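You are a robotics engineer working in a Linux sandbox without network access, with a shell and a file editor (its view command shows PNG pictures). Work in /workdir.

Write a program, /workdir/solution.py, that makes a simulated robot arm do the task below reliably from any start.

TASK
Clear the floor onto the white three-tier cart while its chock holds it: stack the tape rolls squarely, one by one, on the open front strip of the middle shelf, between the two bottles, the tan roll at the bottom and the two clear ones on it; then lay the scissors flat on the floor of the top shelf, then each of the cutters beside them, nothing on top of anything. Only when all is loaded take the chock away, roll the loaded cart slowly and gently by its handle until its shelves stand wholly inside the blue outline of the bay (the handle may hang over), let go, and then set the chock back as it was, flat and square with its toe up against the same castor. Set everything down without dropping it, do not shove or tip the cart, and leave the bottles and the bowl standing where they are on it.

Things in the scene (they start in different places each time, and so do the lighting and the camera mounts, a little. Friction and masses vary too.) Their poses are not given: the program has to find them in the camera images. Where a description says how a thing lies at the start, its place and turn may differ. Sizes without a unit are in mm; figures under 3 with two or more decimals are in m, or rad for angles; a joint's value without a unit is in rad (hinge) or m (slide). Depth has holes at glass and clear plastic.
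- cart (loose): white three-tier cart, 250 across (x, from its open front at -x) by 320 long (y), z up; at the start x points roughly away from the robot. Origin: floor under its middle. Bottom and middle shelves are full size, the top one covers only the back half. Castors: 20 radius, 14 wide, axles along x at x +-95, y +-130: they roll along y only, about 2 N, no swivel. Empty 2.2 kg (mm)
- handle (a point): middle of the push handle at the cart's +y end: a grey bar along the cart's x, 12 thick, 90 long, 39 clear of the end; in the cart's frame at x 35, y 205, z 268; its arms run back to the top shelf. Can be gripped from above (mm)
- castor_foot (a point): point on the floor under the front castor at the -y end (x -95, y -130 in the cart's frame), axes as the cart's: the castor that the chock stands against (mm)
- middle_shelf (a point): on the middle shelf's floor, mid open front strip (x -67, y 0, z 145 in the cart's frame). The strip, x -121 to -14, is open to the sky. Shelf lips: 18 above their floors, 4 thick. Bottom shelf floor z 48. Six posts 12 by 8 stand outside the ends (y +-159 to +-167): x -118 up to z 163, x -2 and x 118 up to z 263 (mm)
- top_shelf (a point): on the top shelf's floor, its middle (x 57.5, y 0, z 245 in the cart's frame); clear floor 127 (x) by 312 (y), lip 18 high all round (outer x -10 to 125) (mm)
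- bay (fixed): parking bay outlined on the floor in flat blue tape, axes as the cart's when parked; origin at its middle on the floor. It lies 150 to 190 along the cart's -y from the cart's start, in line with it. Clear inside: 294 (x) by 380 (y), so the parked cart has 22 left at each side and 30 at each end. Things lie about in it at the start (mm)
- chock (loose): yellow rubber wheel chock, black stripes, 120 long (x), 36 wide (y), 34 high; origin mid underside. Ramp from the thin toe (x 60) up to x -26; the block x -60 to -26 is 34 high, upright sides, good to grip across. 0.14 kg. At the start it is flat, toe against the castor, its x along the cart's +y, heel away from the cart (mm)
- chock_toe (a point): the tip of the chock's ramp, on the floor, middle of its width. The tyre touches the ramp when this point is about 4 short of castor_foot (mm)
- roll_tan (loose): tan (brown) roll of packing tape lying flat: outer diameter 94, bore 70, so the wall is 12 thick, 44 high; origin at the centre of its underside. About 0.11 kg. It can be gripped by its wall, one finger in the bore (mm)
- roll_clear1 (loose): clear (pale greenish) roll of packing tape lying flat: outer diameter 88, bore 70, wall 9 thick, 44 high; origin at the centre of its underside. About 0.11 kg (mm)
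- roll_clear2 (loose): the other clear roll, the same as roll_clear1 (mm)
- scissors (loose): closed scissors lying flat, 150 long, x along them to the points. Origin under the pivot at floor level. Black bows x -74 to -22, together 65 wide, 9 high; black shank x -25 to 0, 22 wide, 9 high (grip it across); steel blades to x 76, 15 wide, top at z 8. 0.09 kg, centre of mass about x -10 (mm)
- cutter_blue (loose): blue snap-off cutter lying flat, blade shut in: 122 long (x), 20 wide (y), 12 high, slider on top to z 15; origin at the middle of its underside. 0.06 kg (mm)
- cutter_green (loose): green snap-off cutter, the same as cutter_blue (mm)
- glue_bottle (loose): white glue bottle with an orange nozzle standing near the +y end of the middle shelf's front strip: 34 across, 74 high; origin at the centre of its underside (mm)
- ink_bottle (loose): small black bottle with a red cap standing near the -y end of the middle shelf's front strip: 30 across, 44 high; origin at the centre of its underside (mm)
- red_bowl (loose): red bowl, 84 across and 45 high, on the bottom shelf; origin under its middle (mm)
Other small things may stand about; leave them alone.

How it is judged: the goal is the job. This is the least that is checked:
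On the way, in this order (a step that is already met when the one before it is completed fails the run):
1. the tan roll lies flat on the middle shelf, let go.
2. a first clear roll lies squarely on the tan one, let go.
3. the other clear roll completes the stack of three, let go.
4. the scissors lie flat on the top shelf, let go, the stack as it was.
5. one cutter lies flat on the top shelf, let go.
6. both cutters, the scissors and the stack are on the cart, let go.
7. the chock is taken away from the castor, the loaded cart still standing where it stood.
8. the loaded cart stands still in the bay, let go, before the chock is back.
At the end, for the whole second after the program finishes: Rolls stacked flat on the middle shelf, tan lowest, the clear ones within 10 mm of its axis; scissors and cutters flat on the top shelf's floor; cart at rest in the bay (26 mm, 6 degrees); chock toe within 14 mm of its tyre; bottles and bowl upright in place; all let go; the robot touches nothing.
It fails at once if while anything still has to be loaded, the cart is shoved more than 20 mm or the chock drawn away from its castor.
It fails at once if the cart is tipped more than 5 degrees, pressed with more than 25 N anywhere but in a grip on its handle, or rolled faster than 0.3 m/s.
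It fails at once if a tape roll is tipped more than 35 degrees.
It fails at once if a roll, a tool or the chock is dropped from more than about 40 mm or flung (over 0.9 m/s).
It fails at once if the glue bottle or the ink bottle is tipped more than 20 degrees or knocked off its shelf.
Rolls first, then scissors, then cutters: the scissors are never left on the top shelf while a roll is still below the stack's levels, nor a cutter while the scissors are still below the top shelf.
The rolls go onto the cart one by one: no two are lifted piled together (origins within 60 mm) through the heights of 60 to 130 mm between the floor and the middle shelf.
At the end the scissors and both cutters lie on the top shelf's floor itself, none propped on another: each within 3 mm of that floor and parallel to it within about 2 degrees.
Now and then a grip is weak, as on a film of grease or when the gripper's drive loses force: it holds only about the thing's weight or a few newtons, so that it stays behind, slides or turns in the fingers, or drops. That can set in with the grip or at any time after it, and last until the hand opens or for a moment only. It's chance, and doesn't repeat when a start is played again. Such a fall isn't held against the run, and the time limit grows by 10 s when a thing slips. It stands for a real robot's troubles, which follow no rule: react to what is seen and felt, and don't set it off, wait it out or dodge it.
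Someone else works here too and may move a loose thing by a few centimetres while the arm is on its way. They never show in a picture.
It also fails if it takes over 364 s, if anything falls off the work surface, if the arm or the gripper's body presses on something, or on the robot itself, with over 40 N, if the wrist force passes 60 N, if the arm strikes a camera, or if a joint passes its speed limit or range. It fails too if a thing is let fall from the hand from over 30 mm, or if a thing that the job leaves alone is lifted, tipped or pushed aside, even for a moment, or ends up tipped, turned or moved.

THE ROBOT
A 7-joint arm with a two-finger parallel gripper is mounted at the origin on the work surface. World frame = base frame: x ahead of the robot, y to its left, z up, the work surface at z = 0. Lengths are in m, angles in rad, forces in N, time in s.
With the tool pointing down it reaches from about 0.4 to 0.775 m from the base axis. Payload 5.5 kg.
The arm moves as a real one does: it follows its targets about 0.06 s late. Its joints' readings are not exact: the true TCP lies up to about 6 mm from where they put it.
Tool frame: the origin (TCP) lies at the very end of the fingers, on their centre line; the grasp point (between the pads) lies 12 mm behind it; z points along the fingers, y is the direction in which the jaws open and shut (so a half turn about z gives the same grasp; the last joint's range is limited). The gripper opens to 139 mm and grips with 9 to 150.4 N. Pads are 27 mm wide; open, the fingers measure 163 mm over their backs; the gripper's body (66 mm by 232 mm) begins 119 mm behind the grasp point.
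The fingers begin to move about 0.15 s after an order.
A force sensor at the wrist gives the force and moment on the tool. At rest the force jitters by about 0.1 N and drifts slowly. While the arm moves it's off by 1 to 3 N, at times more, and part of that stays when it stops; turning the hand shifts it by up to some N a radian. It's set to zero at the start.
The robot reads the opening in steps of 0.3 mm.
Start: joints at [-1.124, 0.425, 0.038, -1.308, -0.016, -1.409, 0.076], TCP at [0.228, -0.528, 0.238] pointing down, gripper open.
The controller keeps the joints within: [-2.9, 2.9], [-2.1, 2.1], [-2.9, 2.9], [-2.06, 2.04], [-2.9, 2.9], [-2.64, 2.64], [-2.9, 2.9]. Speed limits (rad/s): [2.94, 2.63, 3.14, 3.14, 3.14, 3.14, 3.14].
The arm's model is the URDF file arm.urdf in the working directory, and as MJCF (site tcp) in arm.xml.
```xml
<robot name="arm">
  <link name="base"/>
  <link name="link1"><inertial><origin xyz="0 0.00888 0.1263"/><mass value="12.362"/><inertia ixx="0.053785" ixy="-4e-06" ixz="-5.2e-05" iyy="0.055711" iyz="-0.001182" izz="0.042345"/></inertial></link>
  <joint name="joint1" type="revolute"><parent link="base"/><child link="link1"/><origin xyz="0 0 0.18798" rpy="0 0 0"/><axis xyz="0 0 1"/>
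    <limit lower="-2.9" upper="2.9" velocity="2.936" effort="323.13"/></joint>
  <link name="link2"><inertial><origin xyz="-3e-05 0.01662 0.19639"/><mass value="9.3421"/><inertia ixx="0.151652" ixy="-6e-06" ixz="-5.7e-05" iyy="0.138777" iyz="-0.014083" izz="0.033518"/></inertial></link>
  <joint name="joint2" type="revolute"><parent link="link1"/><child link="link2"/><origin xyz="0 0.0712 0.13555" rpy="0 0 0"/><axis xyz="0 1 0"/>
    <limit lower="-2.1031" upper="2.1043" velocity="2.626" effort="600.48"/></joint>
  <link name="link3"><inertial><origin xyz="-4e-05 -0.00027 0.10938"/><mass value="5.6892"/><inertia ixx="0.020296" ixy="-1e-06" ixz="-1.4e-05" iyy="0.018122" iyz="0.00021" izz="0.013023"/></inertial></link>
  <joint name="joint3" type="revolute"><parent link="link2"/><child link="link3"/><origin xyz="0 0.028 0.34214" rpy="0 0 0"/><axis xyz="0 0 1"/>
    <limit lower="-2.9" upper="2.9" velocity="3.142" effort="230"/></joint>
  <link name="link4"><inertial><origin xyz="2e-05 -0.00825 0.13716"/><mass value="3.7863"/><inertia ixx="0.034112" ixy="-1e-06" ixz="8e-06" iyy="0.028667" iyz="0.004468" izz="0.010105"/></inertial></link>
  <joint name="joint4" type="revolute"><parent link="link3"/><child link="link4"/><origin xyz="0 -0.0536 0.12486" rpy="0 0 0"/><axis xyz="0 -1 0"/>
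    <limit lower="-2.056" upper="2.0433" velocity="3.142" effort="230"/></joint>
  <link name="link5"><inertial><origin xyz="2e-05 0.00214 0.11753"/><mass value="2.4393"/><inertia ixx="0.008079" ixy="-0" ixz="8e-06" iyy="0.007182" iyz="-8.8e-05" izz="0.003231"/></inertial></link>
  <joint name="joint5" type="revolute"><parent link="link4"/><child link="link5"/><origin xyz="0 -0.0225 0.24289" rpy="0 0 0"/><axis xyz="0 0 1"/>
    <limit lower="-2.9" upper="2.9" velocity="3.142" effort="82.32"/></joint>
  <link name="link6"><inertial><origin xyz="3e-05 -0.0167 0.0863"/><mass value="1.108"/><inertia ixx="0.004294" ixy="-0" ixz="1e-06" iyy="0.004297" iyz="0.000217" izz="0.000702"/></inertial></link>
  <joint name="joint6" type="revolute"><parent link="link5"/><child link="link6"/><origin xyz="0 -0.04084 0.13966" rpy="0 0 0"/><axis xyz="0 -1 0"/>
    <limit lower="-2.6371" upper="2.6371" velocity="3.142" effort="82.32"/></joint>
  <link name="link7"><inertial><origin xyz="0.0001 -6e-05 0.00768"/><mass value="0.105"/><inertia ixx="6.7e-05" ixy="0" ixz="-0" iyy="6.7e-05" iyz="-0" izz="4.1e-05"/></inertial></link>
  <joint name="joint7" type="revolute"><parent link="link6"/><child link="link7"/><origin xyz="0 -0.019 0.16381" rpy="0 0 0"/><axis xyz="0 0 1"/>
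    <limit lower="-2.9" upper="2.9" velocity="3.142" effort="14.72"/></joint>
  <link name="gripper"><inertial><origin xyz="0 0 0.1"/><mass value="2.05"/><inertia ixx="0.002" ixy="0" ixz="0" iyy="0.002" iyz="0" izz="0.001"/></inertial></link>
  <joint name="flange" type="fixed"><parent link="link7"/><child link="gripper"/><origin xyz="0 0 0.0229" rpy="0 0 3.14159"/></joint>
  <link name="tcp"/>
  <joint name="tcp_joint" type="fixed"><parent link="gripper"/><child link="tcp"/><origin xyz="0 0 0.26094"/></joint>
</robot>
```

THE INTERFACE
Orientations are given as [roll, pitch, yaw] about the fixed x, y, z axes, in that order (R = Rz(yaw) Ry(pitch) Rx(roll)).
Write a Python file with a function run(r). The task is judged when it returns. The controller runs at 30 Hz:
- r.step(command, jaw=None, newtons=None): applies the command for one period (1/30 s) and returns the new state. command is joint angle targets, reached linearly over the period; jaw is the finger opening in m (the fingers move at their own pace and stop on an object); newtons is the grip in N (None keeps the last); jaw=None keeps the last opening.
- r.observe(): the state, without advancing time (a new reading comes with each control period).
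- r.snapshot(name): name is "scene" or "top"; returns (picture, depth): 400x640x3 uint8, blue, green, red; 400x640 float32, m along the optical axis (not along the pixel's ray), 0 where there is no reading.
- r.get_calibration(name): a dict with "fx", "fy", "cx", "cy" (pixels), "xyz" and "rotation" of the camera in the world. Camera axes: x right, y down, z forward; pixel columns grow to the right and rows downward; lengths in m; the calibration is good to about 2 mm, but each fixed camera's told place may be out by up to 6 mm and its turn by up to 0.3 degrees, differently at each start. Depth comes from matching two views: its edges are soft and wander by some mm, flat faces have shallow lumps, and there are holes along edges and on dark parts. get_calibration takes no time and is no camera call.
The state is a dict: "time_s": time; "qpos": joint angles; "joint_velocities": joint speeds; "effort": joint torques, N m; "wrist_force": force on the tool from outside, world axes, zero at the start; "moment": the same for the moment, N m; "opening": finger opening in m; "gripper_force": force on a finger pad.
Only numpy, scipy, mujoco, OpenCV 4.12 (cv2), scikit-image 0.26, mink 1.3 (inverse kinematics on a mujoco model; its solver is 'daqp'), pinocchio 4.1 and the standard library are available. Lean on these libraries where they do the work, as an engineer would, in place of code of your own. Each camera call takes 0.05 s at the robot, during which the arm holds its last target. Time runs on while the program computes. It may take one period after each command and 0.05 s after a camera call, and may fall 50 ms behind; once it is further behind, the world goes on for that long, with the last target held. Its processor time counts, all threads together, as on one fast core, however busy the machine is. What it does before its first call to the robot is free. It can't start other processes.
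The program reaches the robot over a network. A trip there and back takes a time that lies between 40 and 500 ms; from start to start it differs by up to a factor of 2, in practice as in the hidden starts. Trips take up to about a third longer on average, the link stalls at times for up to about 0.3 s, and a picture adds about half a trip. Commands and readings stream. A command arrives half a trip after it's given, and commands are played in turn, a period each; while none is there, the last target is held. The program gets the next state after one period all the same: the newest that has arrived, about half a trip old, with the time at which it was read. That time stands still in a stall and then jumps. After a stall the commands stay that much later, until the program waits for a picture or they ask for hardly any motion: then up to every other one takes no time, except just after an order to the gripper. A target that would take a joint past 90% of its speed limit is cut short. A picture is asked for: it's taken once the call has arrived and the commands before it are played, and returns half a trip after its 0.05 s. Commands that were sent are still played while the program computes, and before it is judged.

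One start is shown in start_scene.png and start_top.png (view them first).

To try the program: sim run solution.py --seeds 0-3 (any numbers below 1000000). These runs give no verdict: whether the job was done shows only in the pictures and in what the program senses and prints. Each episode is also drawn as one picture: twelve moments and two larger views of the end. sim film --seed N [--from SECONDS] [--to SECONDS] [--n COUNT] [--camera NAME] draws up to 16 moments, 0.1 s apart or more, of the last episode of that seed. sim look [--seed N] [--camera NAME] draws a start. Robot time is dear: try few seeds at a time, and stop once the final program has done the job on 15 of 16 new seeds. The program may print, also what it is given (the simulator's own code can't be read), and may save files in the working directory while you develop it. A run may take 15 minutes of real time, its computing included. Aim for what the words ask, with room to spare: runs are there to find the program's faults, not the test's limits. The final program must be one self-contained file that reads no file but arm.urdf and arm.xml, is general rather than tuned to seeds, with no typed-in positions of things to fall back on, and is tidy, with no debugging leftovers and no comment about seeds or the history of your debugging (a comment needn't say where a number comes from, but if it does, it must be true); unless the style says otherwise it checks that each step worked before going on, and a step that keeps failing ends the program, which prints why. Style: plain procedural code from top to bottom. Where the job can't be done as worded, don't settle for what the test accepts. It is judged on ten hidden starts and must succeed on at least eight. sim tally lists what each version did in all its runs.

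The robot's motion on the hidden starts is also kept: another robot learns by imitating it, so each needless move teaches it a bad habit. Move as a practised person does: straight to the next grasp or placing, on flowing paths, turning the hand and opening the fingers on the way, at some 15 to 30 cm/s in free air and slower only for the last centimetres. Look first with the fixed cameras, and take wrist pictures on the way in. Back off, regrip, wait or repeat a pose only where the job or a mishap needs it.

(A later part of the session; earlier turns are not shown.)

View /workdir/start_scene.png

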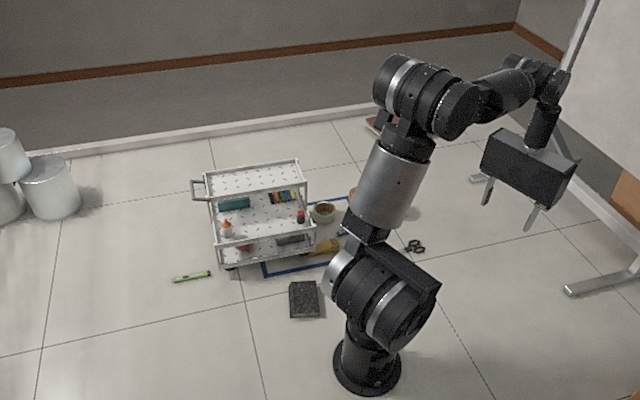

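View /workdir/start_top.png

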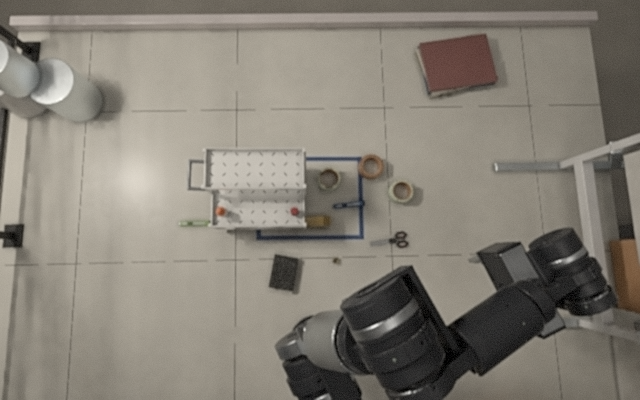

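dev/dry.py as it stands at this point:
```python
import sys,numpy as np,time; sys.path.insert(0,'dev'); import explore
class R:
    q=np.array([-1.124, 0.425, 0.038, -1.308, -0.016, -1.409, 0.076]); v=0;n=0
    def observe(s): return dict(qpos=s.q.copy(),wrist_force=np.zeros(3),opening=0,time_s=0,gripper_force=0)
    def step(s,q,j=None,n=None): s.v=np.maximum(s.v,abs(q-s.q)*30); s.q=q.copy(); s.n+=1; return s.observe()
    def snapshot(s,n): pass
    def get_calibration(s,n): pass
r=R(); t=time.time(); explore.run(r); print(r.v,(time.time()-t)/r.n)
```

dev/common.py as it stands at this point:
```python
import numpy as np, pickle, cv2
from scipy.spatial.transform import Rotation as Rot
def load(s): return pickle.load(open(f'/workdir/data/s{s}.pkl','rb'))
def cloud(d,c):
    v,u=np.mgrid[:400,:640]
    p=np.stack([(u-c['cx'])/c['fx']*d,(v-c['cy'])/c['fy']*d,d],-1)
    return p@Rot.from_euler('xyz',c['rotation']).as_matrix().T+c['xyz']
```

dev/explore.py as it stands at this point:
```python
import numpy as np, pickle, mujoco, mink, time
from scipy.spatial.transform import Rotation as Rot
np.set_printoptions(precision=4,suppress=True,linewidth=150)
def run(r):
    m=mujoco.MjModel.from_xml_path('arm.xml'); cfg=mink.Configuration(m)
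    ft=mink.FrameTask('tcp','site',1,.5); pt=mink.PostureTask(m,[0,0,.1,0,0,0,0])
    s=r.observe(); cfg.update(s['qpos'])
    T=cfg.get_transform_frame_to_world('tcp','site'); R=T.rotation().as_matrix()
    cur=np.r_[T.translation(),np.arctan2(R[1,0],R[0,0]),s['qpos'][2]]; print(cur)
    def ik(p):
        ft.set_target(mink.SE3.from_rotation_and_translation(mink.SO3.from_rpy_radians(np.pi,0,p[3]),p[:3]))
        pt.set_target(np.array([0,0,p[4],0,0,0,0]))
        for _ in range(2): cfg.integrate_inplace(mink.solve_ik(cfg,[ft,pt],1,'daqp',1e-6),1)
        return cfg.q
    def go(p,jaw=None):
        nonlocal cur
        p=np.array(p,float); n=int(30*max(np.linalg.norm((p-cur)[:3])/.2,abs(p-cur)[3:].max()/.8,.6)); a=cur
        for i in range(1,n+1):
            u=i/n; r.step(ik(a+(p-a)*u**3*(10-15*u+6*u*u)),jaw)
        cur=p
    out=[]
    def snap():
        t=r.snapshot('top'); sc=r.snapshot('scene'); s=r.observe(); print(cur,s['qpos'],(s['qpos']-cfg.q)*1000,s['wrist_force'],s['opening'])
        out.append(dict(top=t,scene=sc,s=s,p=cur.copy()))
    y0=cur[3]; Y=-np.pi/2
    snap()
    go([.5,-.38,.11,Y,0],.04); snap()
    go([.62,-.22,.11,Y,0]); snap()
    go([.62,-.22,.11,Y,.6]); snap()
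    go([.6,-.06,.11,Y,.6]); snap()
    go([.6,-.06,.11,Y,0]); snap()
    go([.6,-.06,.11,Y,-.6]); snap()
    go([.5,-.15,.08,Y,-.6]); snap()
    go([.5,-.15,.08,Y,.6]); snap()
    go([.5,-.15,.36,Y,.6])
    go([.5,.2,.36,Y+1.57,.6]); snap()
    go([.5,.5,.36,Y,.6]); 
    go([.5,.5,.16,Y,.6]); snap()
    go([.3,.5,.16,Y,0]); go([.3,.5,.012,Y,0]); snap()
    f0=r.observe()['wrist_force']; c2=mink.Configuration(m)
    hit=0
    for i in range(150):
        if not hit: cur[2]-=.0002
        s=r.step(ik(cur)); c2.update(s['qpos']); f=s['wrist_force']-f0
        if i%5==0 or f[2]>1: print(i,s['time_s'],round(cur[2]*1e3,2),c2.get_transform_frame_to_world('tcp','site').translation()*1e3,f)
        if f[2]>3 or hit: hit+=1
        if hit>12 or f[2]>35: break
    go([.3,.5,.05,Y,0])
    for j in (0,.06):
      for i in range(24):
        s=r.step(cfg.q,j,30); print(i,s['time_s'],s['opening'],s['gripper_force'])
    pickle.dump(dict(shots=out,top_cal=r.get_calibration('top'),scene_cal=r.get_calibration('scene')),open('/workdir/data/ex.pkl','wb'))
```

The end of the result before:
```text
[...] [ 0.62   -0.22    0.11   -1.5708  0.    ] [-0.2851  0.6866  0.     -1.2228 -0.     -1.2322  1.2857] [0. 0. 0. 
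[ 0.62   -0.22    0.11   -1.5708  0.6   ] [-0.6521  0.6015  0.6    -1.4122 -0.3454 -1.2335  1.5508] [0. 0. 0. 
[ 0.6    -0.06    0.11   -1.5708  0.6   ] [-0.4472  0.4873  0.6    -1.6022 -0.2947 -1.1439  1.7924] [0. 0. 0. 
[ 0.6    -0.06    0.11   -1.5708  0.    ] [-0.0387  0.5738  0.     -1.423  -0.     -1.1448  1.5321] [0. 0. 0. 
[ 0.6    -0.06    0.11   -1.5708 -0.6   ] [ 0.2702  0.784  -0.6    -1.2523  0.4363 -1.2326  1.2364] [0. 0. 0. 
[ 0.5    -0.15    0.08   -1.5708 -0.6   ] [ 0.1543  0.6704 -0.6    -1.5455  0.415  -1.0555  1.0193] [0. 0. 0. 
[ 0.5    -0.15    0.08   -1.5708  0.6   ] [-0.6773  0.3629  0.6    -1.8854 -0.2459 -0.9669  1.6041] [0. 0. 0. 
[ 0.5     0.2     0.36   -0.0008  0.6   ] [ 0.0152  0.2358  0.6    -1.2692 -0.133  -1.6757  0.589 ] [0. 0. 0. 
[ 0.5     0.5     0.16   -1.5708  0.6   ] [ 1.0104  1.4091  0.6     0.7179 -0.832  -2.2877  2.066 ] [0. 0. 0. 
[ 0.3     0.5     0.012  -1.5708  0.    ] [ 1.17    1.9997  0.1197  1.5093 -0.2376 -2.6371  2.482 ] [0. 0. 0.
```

```bash
cd /workdir; sed -i 's/go(\[.5,.5,.36,Y,.6\]); /go([.42,.46,.33,Y,.6])/; s/go(\[.5,.5,.16,Y,.6\])/go([.48,.48,.16,Y,.6])/' dev/explore.py; python dev/dry.py >dev/o; head -13 dev/o|cut -c1-110|tail -3; tail -1 dev/o; sim run dev/explore.py --seeds 0; python -c "
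import pickle,cv2,numpy as np
S=pickle.load(open('data/ex.pkl','rb'))['shots']
for n,f in (('top','m'),('scene','m2')):
  c=[s[n][0] for s in S]
  cv2.imwrite(f'pics/{f}.png',np.vstack([np.hstack(c[i:i+3]) for i in (0,3,6,9)]))"
```

```text
[ 0.5     0.2     0.36   -0.0008  0.6   ] [ 0.0152  0.2358  0.6    -1.2692 -0.133  -1.6757  0.589 ] [0. 0. 0. 
[ 0.48    0.48    0.16   -1.5708  0.6   ] [ 0.5001  0.6135  0.6    -1.2475 -0.3375 -1.3788  2.6478] [0. 0. 0. 
[ 0.3     0.5     0.012  -1.5708  0.    ] [ 1.0934  0.6466  0.     -1.5911 -0.     -0.9039  2.6642] [0. 0. 0. 
[1.2686 0.5565 1.532  0.8304 1.1291 0.9473 2.0034] 0.0003425422210469951
seed 0: ran (29.01 s, 0.08 s of it while the program computed)
  peaks (forces smoothed over 0.04 s; joint_speed as a share of its limit): {'wrist_N': 55.12, 'joint_speed': 0.64}
  printed:
    [ 0.2274 -0.5277  0.2379 -1.164   0.0377]
    [ 0.2274 -0.5277  0.2379 -1.164   0.0377] [-1.1244  0.4254  0.0377 -1.309  -0.0155 -1.4088  0.0764] [ 0.0003  0.0019 -0.0033 -0.0027  0.0024  0.0062  0.0005] [ 0.0083 -0.0456 -0.0311] 0.138572
    [ 0.5    -0.38    0.11   -1.5708  0.    ] [-0.5916  0.6235 -0.0002 -1.3353 -0.0001 -1.1825  0.9795] [-0.2468 -0.5146 -0.1534 -0.143  -0.0665 -0.1182  0.0195] [ 1.3332 -0.3611 -0.2447] 0.040131
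    [ 0.62   -0.22    0.11   -1.5708  0.    ] [-0.287   0.6866 -0.0001 -1.2228  0.0003 -1.232   1.2858] [-1.858   0.0566 -0.0727  0.0071  0.2914  0.1654  0.0702] [ 1.51   -0.3141  0.017 ] 0.040131
    [ 0.62   -0.22    0.11   -1.5708  0.6   ] [-0.6495  0.6013  0.5991 -1.4118 -0.3456 -1.2334  1.5508] [ 2.6183 -0.2168 -0.8966  0.3573 -0.1434  0.0648 -0.0074] [ 1.45   -0.6101  0.1263] 0.040131
    [ 0.6    -0.06    0.11   -1.5708  0.6   ] [-0.449   0.4878  0.6001 -1.6029 -0.2946 -1.144   1.7925] [-1.8477  0.4964  0.1233 -0.6169  0.1132 -0.1507  0.0524] [ 1.2329 -0.2146 -0.0791] 0.040131
    [ 0.6    -0.06    0.11   -1.5708  0.    ] [-0.0424  0.573   0.0006 -1.4225 -0.0002 -1.1444  1.5322] [-3.6576 -0.8568  0.5949  0.4399 -0.2357  0.3886  0.1502] [ 1.5298 -0.4002  0.189 ] 0.040131
    [ 0.6    -0.06    0.11   -1.5708 -0.6   ] [ 0.2682  0.7798 -0.599  -1.2526  0.4363 -1.2326  1.2364] [-2.0315 -4.1622  0.9653 -0.307  -0.0523  0.0819  0.0052] [ 1.6059 -0.657  -0.0265] 0.040131
    [ 0.5    -0.15    0.08   -1.5708 -0.6   ] [ 0.1558  0.6713 -0.6002 -1.5453  0.4153 -1.0558  1.0193] [ 1.4161  0.8993 -0.2264  0.2173  0.3026 -0.2663  0.0111] [ 1.4382 -0.5673  0.1481] 0.040131
    [ 0.5    -0.15    0.08   -1.5708  0.6   ] [-0.6755  0.3633  0.6    -1.8852 -0.246  -0.9667  1.6041] [ 1.751   0.3991  0.0405  0.1449 -0.0719  0.2414 -0.0549] [ 1.5839 -0.3686  0.0316] 0.040131
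    [ 0.5     0.2     0.36   -0.0008  0.6   ] [ 0.015   0.2352  0.5997 -1.2693 -0.1329 -1.6757  0.5889] [-0.2208 -0.5949 -0.3361 -0.1124  0.098   0.0309 -0.0658] [-4.2983 -1.6182  0.0943] 0.040131
    [ 0.48    0.48    0.16   -1.5708  0.6   ] [ 0.4996  0.6107  0.6001 -1.2476 -0.3375 -1.379   2.6478] [-0.4814 -2.7837  0.1495 -0.1239  0.0608 -0.1374 -0.0151] [ 1.3319 -0.4746  0.1443] 0.040131
    [ 0.3     0.5     0.012  -1.5708  0.    ] [ 1.0927  0.6431  0.0001 -1.5913 -0.0001 -0.9039  2.6642] [-0.7009 -3.5118  0.1355 -0.1822 -0.0718  0.0631 -0.0143] [ 1.4849 -0.2689  0.0011] 0.040131
    0 22.375 11.8 [300.6602 500.7706  13.9801] [-0.034   0.0557  0.0259]
    5 22.55 10.8 [300.4235 500.9151  13.9834] [-0.0327 -0.113  -0.1899]
    10 22.7083 9.8 [300.6503 501.4592  13.506 ] [ 0.1739 -0.1077  0.1862]
    15 22.875 8.8 [300.4962 501.1619  11.2626] [0.1639 0.4475 0.0261]
    20 23.0417 7.8 [300.1184 500.4398   9.364 ] [-0.1367 -0.4734  0.2425]
    25 23.2083 6.8 [300.0211 500.2467   8.2276] [-0.2087 -0.1406  0.1734]
    30 23.3833 5.8 [299.9673 500.1407   7.0947] [-0.1291 -0.234   0.0967]
    35 23.5333 4.8 [299.9416 500.0905   6.1428] [-0.078   0.0273  0.059 ]
    40 23.7083 3.8 [299.9304 500.0735   5.0752] [-0.3273 -0.4379  0.2422]
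    45 23.875 2.8 [299.9253 500.0642   4.0682] [-0.0904 -0.3643  0.262 ]
    50 24.0333 1.8 [299.9204 500.0615   3.1147] [-0.1616 -0.2964 -0.1486]
    55 24.0583 0.8 [299.9263 500.0607   2.9683] [-0.0871 -0.2433 -0.3066]
    60 24.375 -0.2 [299.8249 499.9855   1.8231] [ 0.1436 -0.3137 -0.0172]
    65 24.5417 -1.2 [299.954  500.2306   1.4823] [-0.0034 -0.2165  0.1765]
    70 24.7083 -2.2 [299.8716 500.0807   0.2761] [-0.3128 -0.1655  0.0285]
    75 24.8667 -3.2 [299.8579 500.0568  -0.7309] [-0.2733 -0.0734  0.0594]
    80 25.0417 -4.2 [299.8782 500.0803  -1.7387] [-0.1745 -0.2825 -0.0703]
    82 25.1083 -4.6 [299.9293 500.0573  -2.0841] [-1.9085 -0.4137  8.453 ]
    83 25.1417 -4.6 [299.935  500.0508  -2.1309] [-3.0272 -0.5233 18.0007]
    84 25.175 -4.6 [299.9402 500.0465  -2.141 ] [-3.4648 -0.8384 19.7299]
    85 25.2 -4.6 [299.9491 500.0508  -2.1428] [-3.9931 -1.5381 20.4675]
    86 25.2417 -4.6 [299.9555 500.0572  -2.1462] [-4.7453 -2.4808 21.4235]
    87 25.275 -4.6 [299.9608 500.0599  -2.1624] [-5.5327 -3.0068 25.3872]
    88 25.3083 -4.6 [299.9662 500.0587  -2.1866] [-6.4666 -3.4314 31.3427]
    89 25.3333 -4.6 [299.969  500.0537  -2.2032] [-7.047  -3.7896 35.1117]
    0 25.975 0.040131 0.0
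    1 26.0167 0.040131 0.0
    2 26.0417 0.040131 0.0
    3 26.075 0.040131 0.0
    4 26.1083 0.040131 0.0
    5 26.1417 0.040131 0.0
    6 26.1833 0.040131 0.0
    7 26.2083 0.040131 0.0
    8 26.2417 0.040131 0.0
    9 26.275 0.040131 0.0
    10 26.3083 0.038759 0.0
    11 26.35 0.031899 0.0
    12 26.375 0.026068 0.0
    13 26.4083 0.017492999999999998 0.0
    14 26.4417 0.008917999999999999 0.0
    15 26.475 0.004458999999999999 0.0
    16 26.5167 0.001715 0.0
    17 26.5417 0.001029 0.0
    18 26.575 0.000686 0.0
    19 26.6167 0.000343 0.0
    20 26.6417 0.000343 0.0
    21 26.675 0.000343 0.0
    22 26.7167 0.000343 0.0
    23 26.7417 0.000343 0.0
    0 26.7667 0.000343 0.0
    1 26.8083 0.000343 0.0
    2 26.8417 0.000343 0.0
    3 26.875 0.000343 0.0
    4 26.9167 0.000343 0.0
    5 26.9167 0.000343 0.0
    6 26.9167 0.000343 0.0
    7 26.9167 0.000343 0.0
    8 26.9167 0.000343 0.0
    9 26.9167 0.000343 0.0
    10 26.9167 0.000343 0.0
    11 27.15 0.016464 0.0
    12 27.175 0.022980999999999998 0.0
    13 27.2083 0.032242 0.0
    14 27.25 0.044247 0.0
    15 27.275 0.050421 0.0
    16 27.3083 0.055223 0.0
    17 27.3333 0.057281 0.0
    18 27.375 0.058996 0.0
    19 27.4083 0.059338999999999996 0.0
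    20 27.4417 0.059682 0.0
    21 27.475 0.060024999999999995 0.0
    22 27.5083 0.060024999999999995 0.0
    23 27.5417 0.060024999999999995 0.0
seed 0 drawn, picture: /workdir/pics/film_14_0.png
1 run
```

View /workdir/pics/m.png

View /workdir/pics/m2.png

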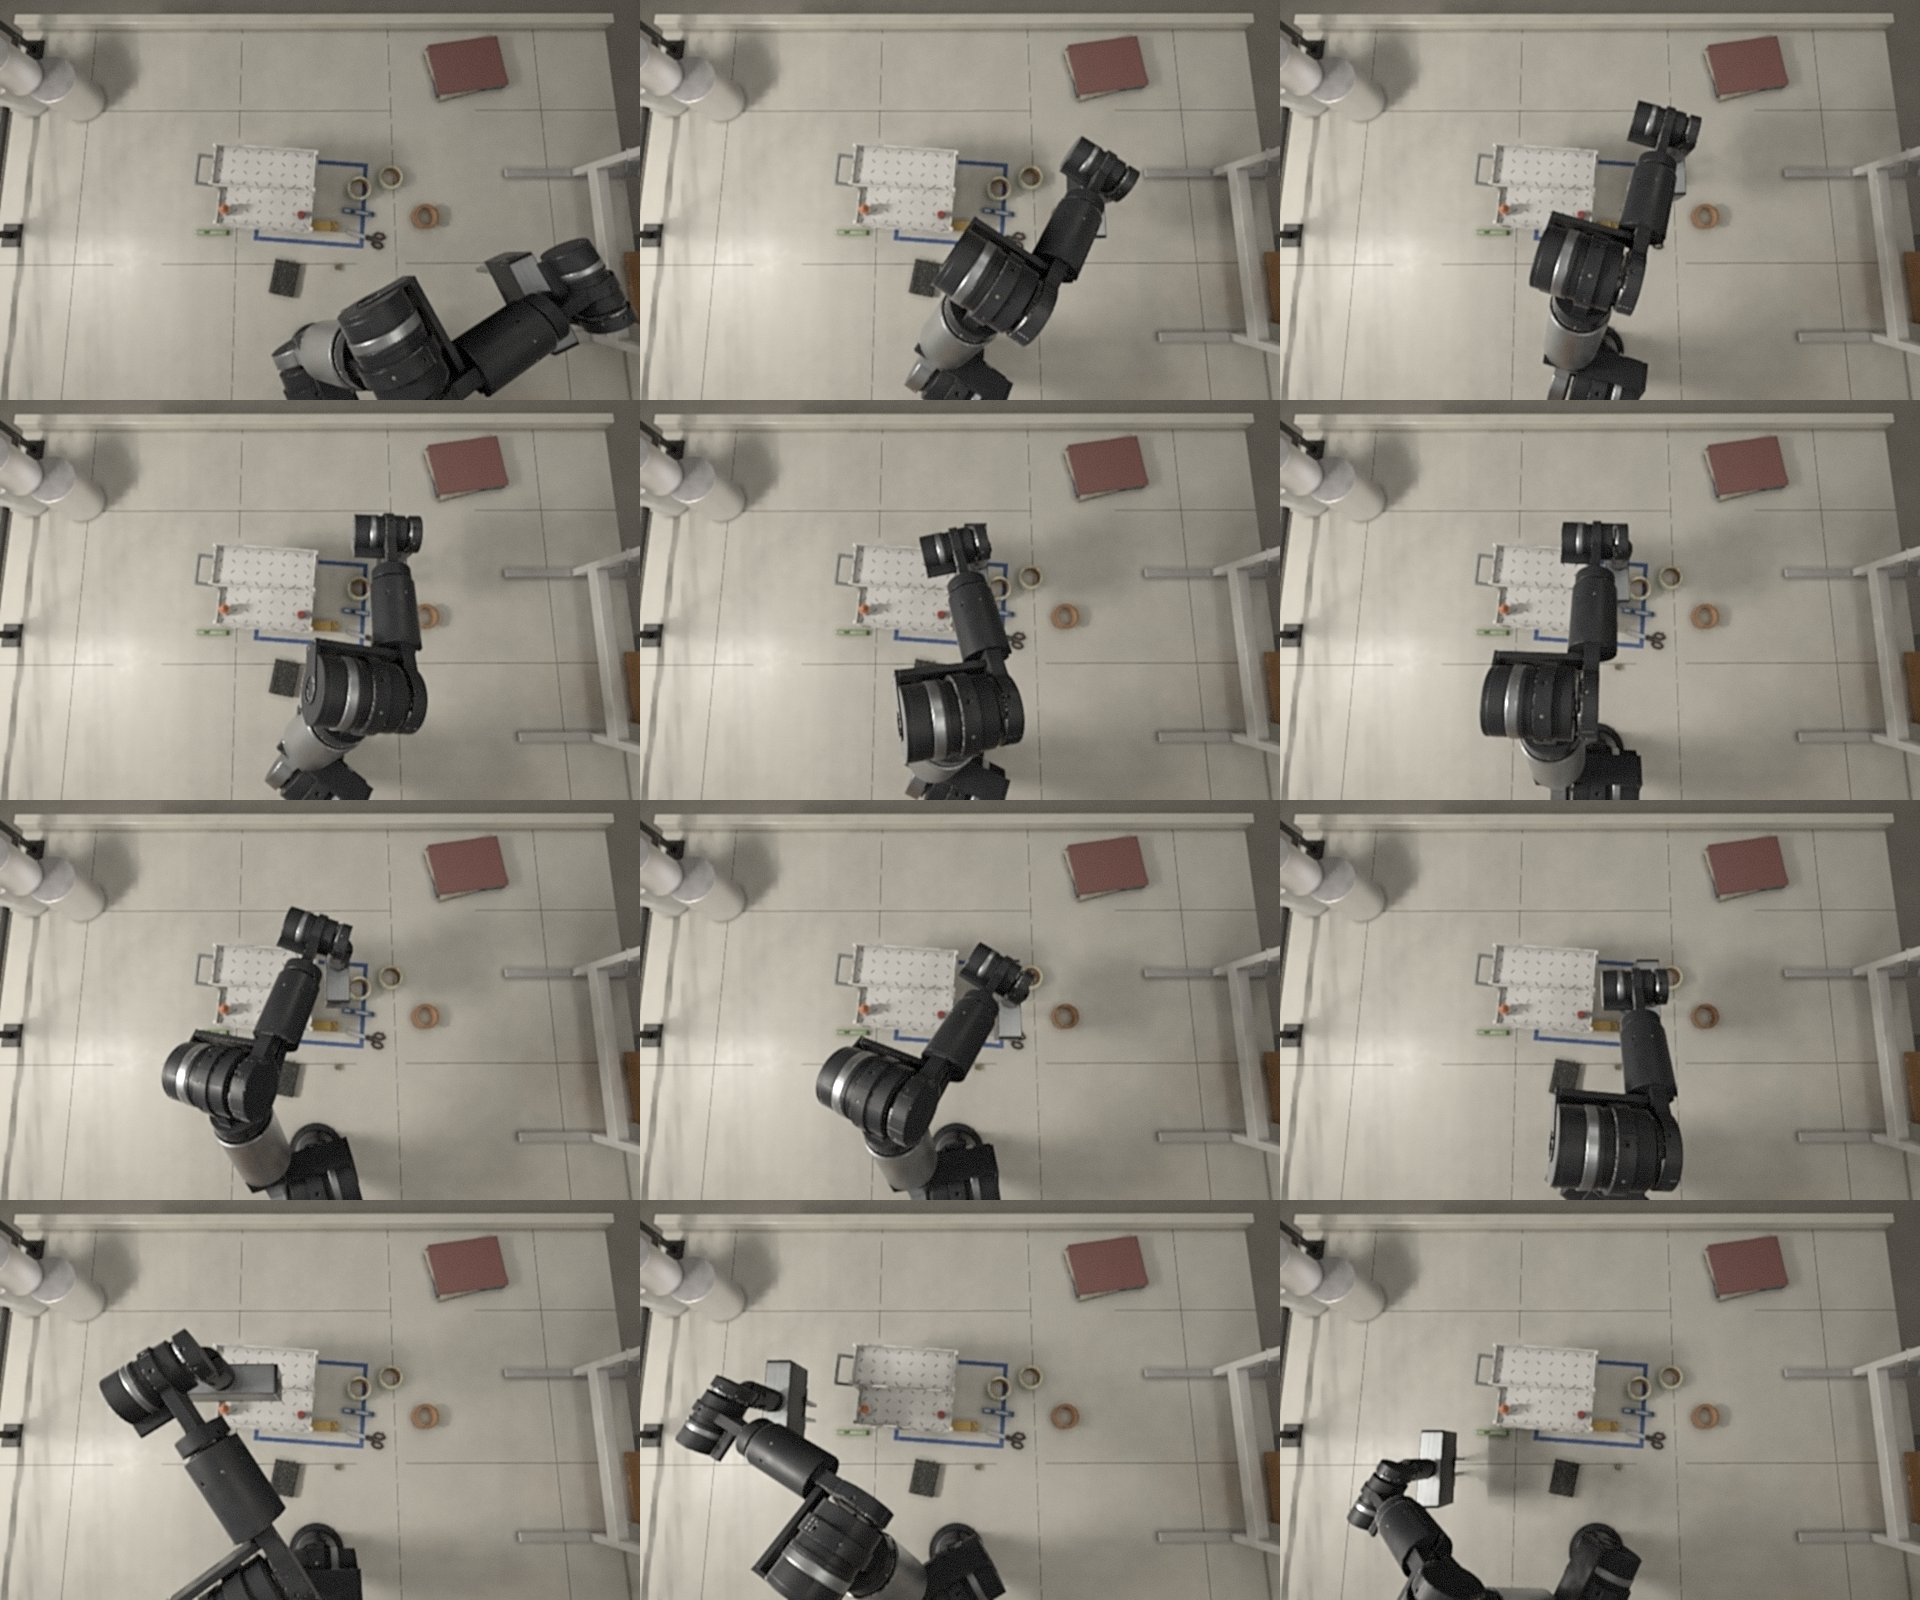

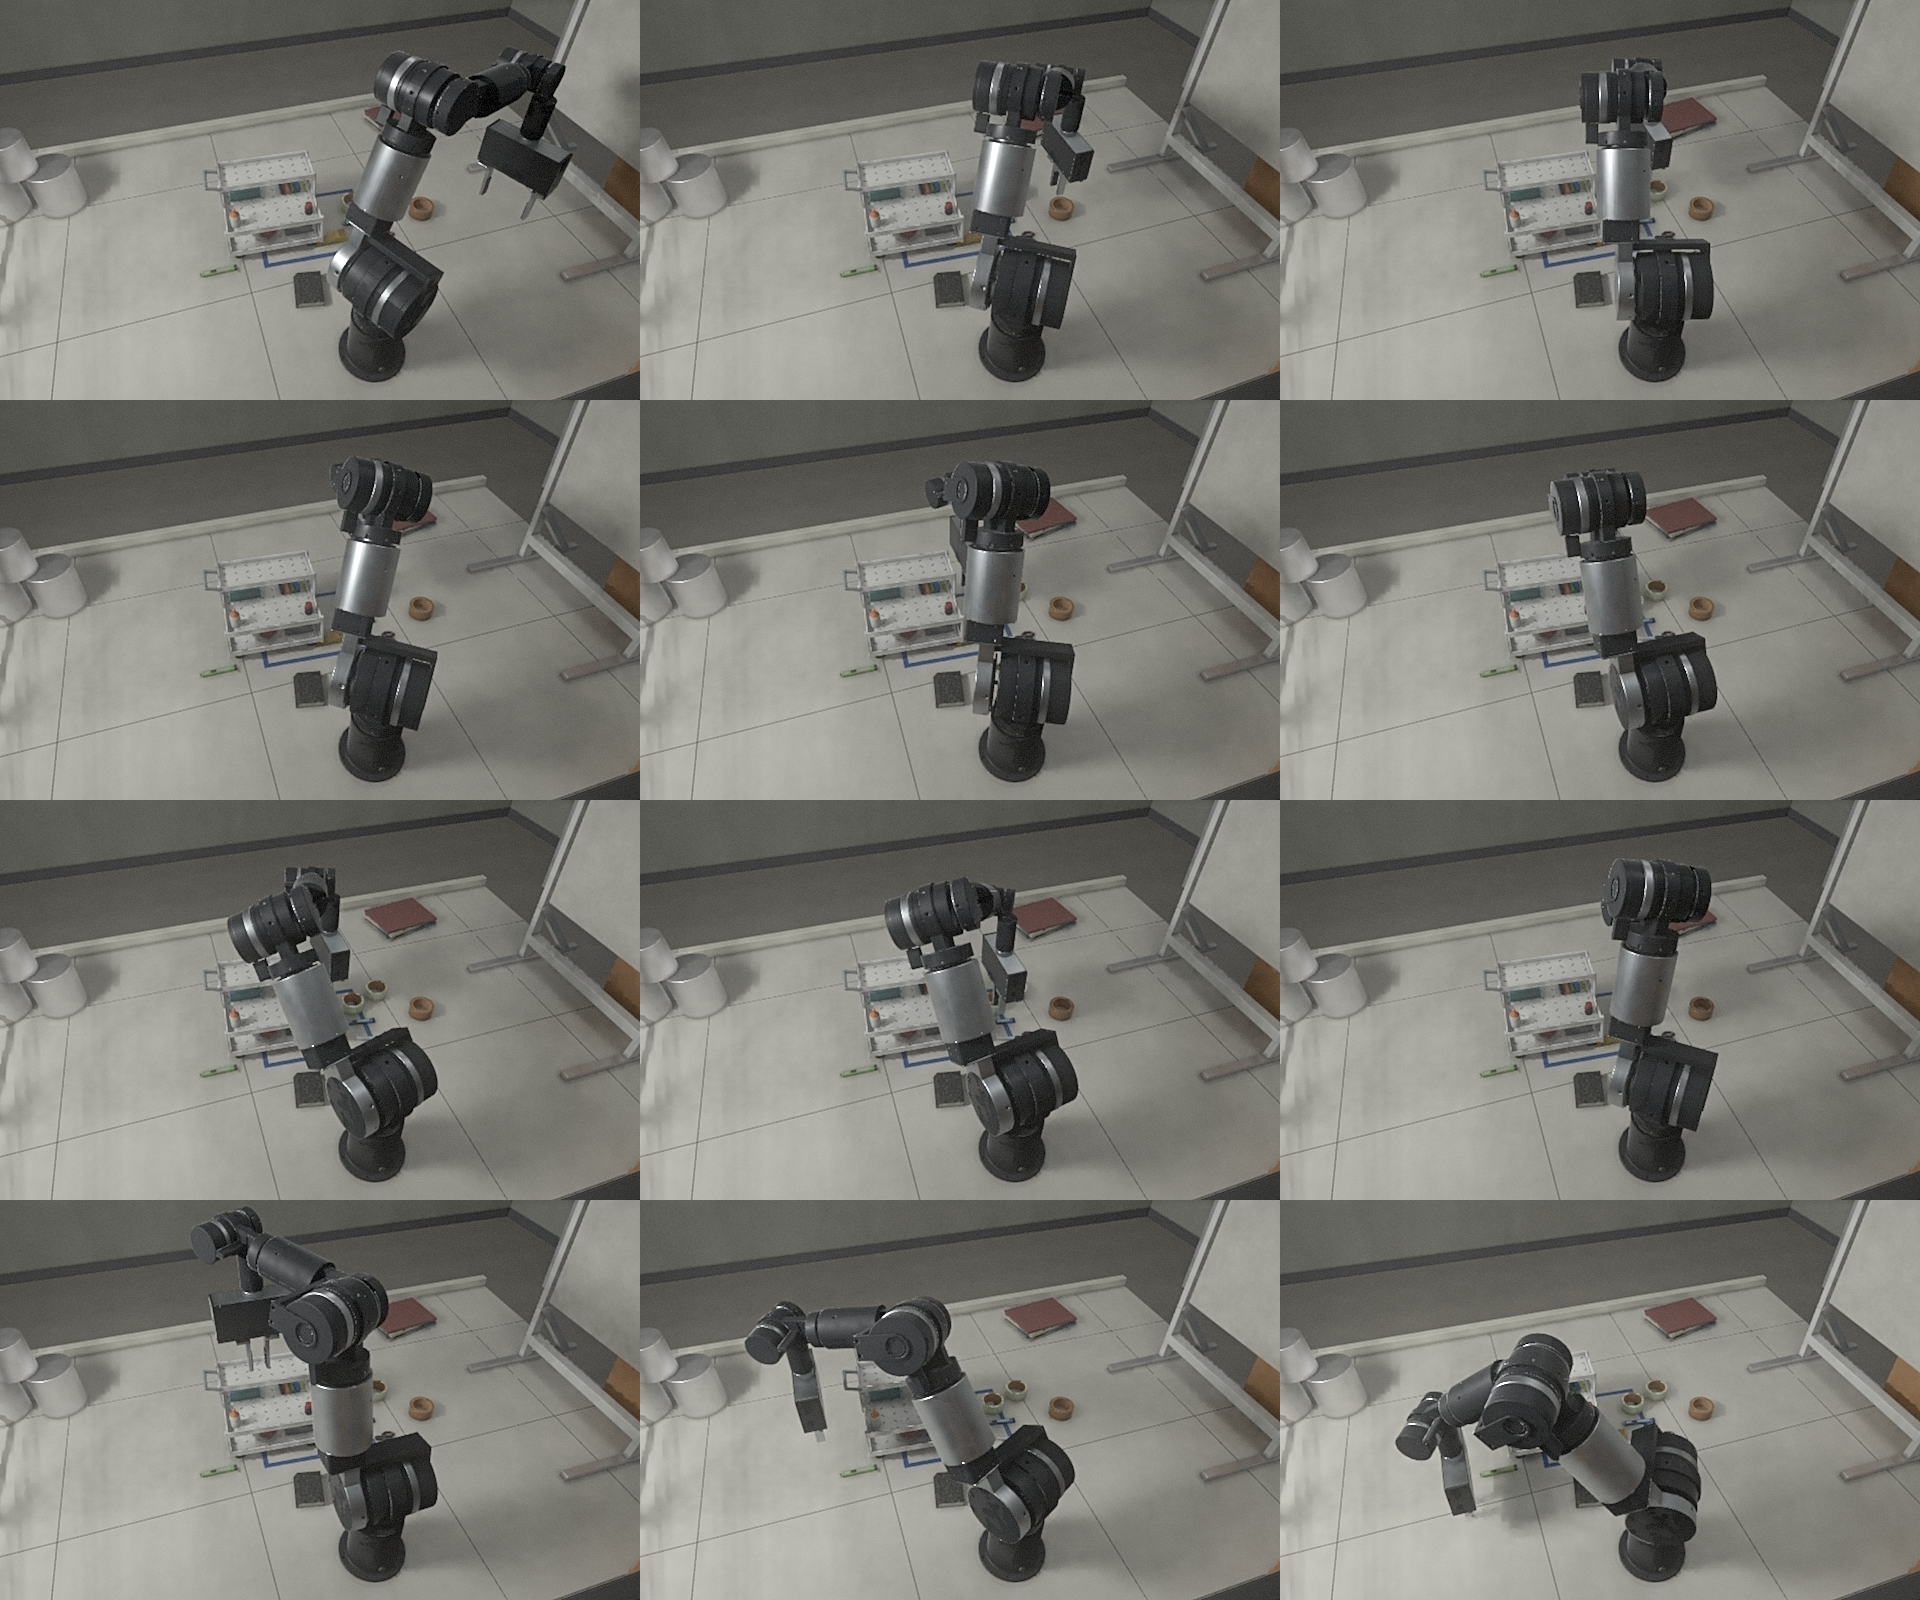

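```bash
cd /workdir/dev; cat > v3.py <<'E'
from common import *
import mujoco,mink,itertools
E=pickle.load(open('../data/ex.pkl','rb')); cfg=mink.Configuration(mujoco.MjModel.from_xml_path('../arm.xml'))
def proj(P,c):
    p=(P-c['xyz'])@Rot.from_euler('xyz',c['rotation']).as_matrix(); return np.stack([p[...,0]/p[...,2]*c['fx']+c['cx'],p[...,1]/p[...,2]*c['fy']+c['cy']],-1)
o=[]
for i,n in [(0,'scene'),(1,'scene'),(9,'scene'),(10,'scene'),(7,'scene'),(0,'top'),(9,'top'),(10,'top'),(11,'top')]:
    S=E['shots'][i]; c=E[n+'_cal']; cfg.update(S['s']['qpos']); T=cfg.get_transform_frame_to_world('tcp','site').as_matrix()
    W=lambda p:np.array(p)@T[:3,:3].T+T[:3,3]
    m=np.round(proj(W([0,0,.13]),c)); im=cv2.resize(cv2.getRectSubPix(S[n][0],(121,121),tuple(m)),None,fx=5,fy=5,interpolation=cv2.INTER_CUBIC)
    im=(255*(im/255)**.7).astype(np.uint8)
    w=S['s']['opening']/2
    for b in [((-.033,.033),(-.116,.116),(.131,.231)),((-.0135,.0135),(w,w+.012),(0,)),((-.0135,.0135),(-w,-w-.012),(0,))]:
        for p in itertools.product(*b): cv2.circle(im,tuple(((proj(W(p),c)-m+60.5)*5).astype(int)),2,(0,0,255),-1)
    o.append(im)
cv2.imwrite('../pics/m.png',np.vstack([np.hstack(o[i:i+3]) for i in (0,3,6)]))
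E
python v3.py
```

View /workdir/pics/m.png

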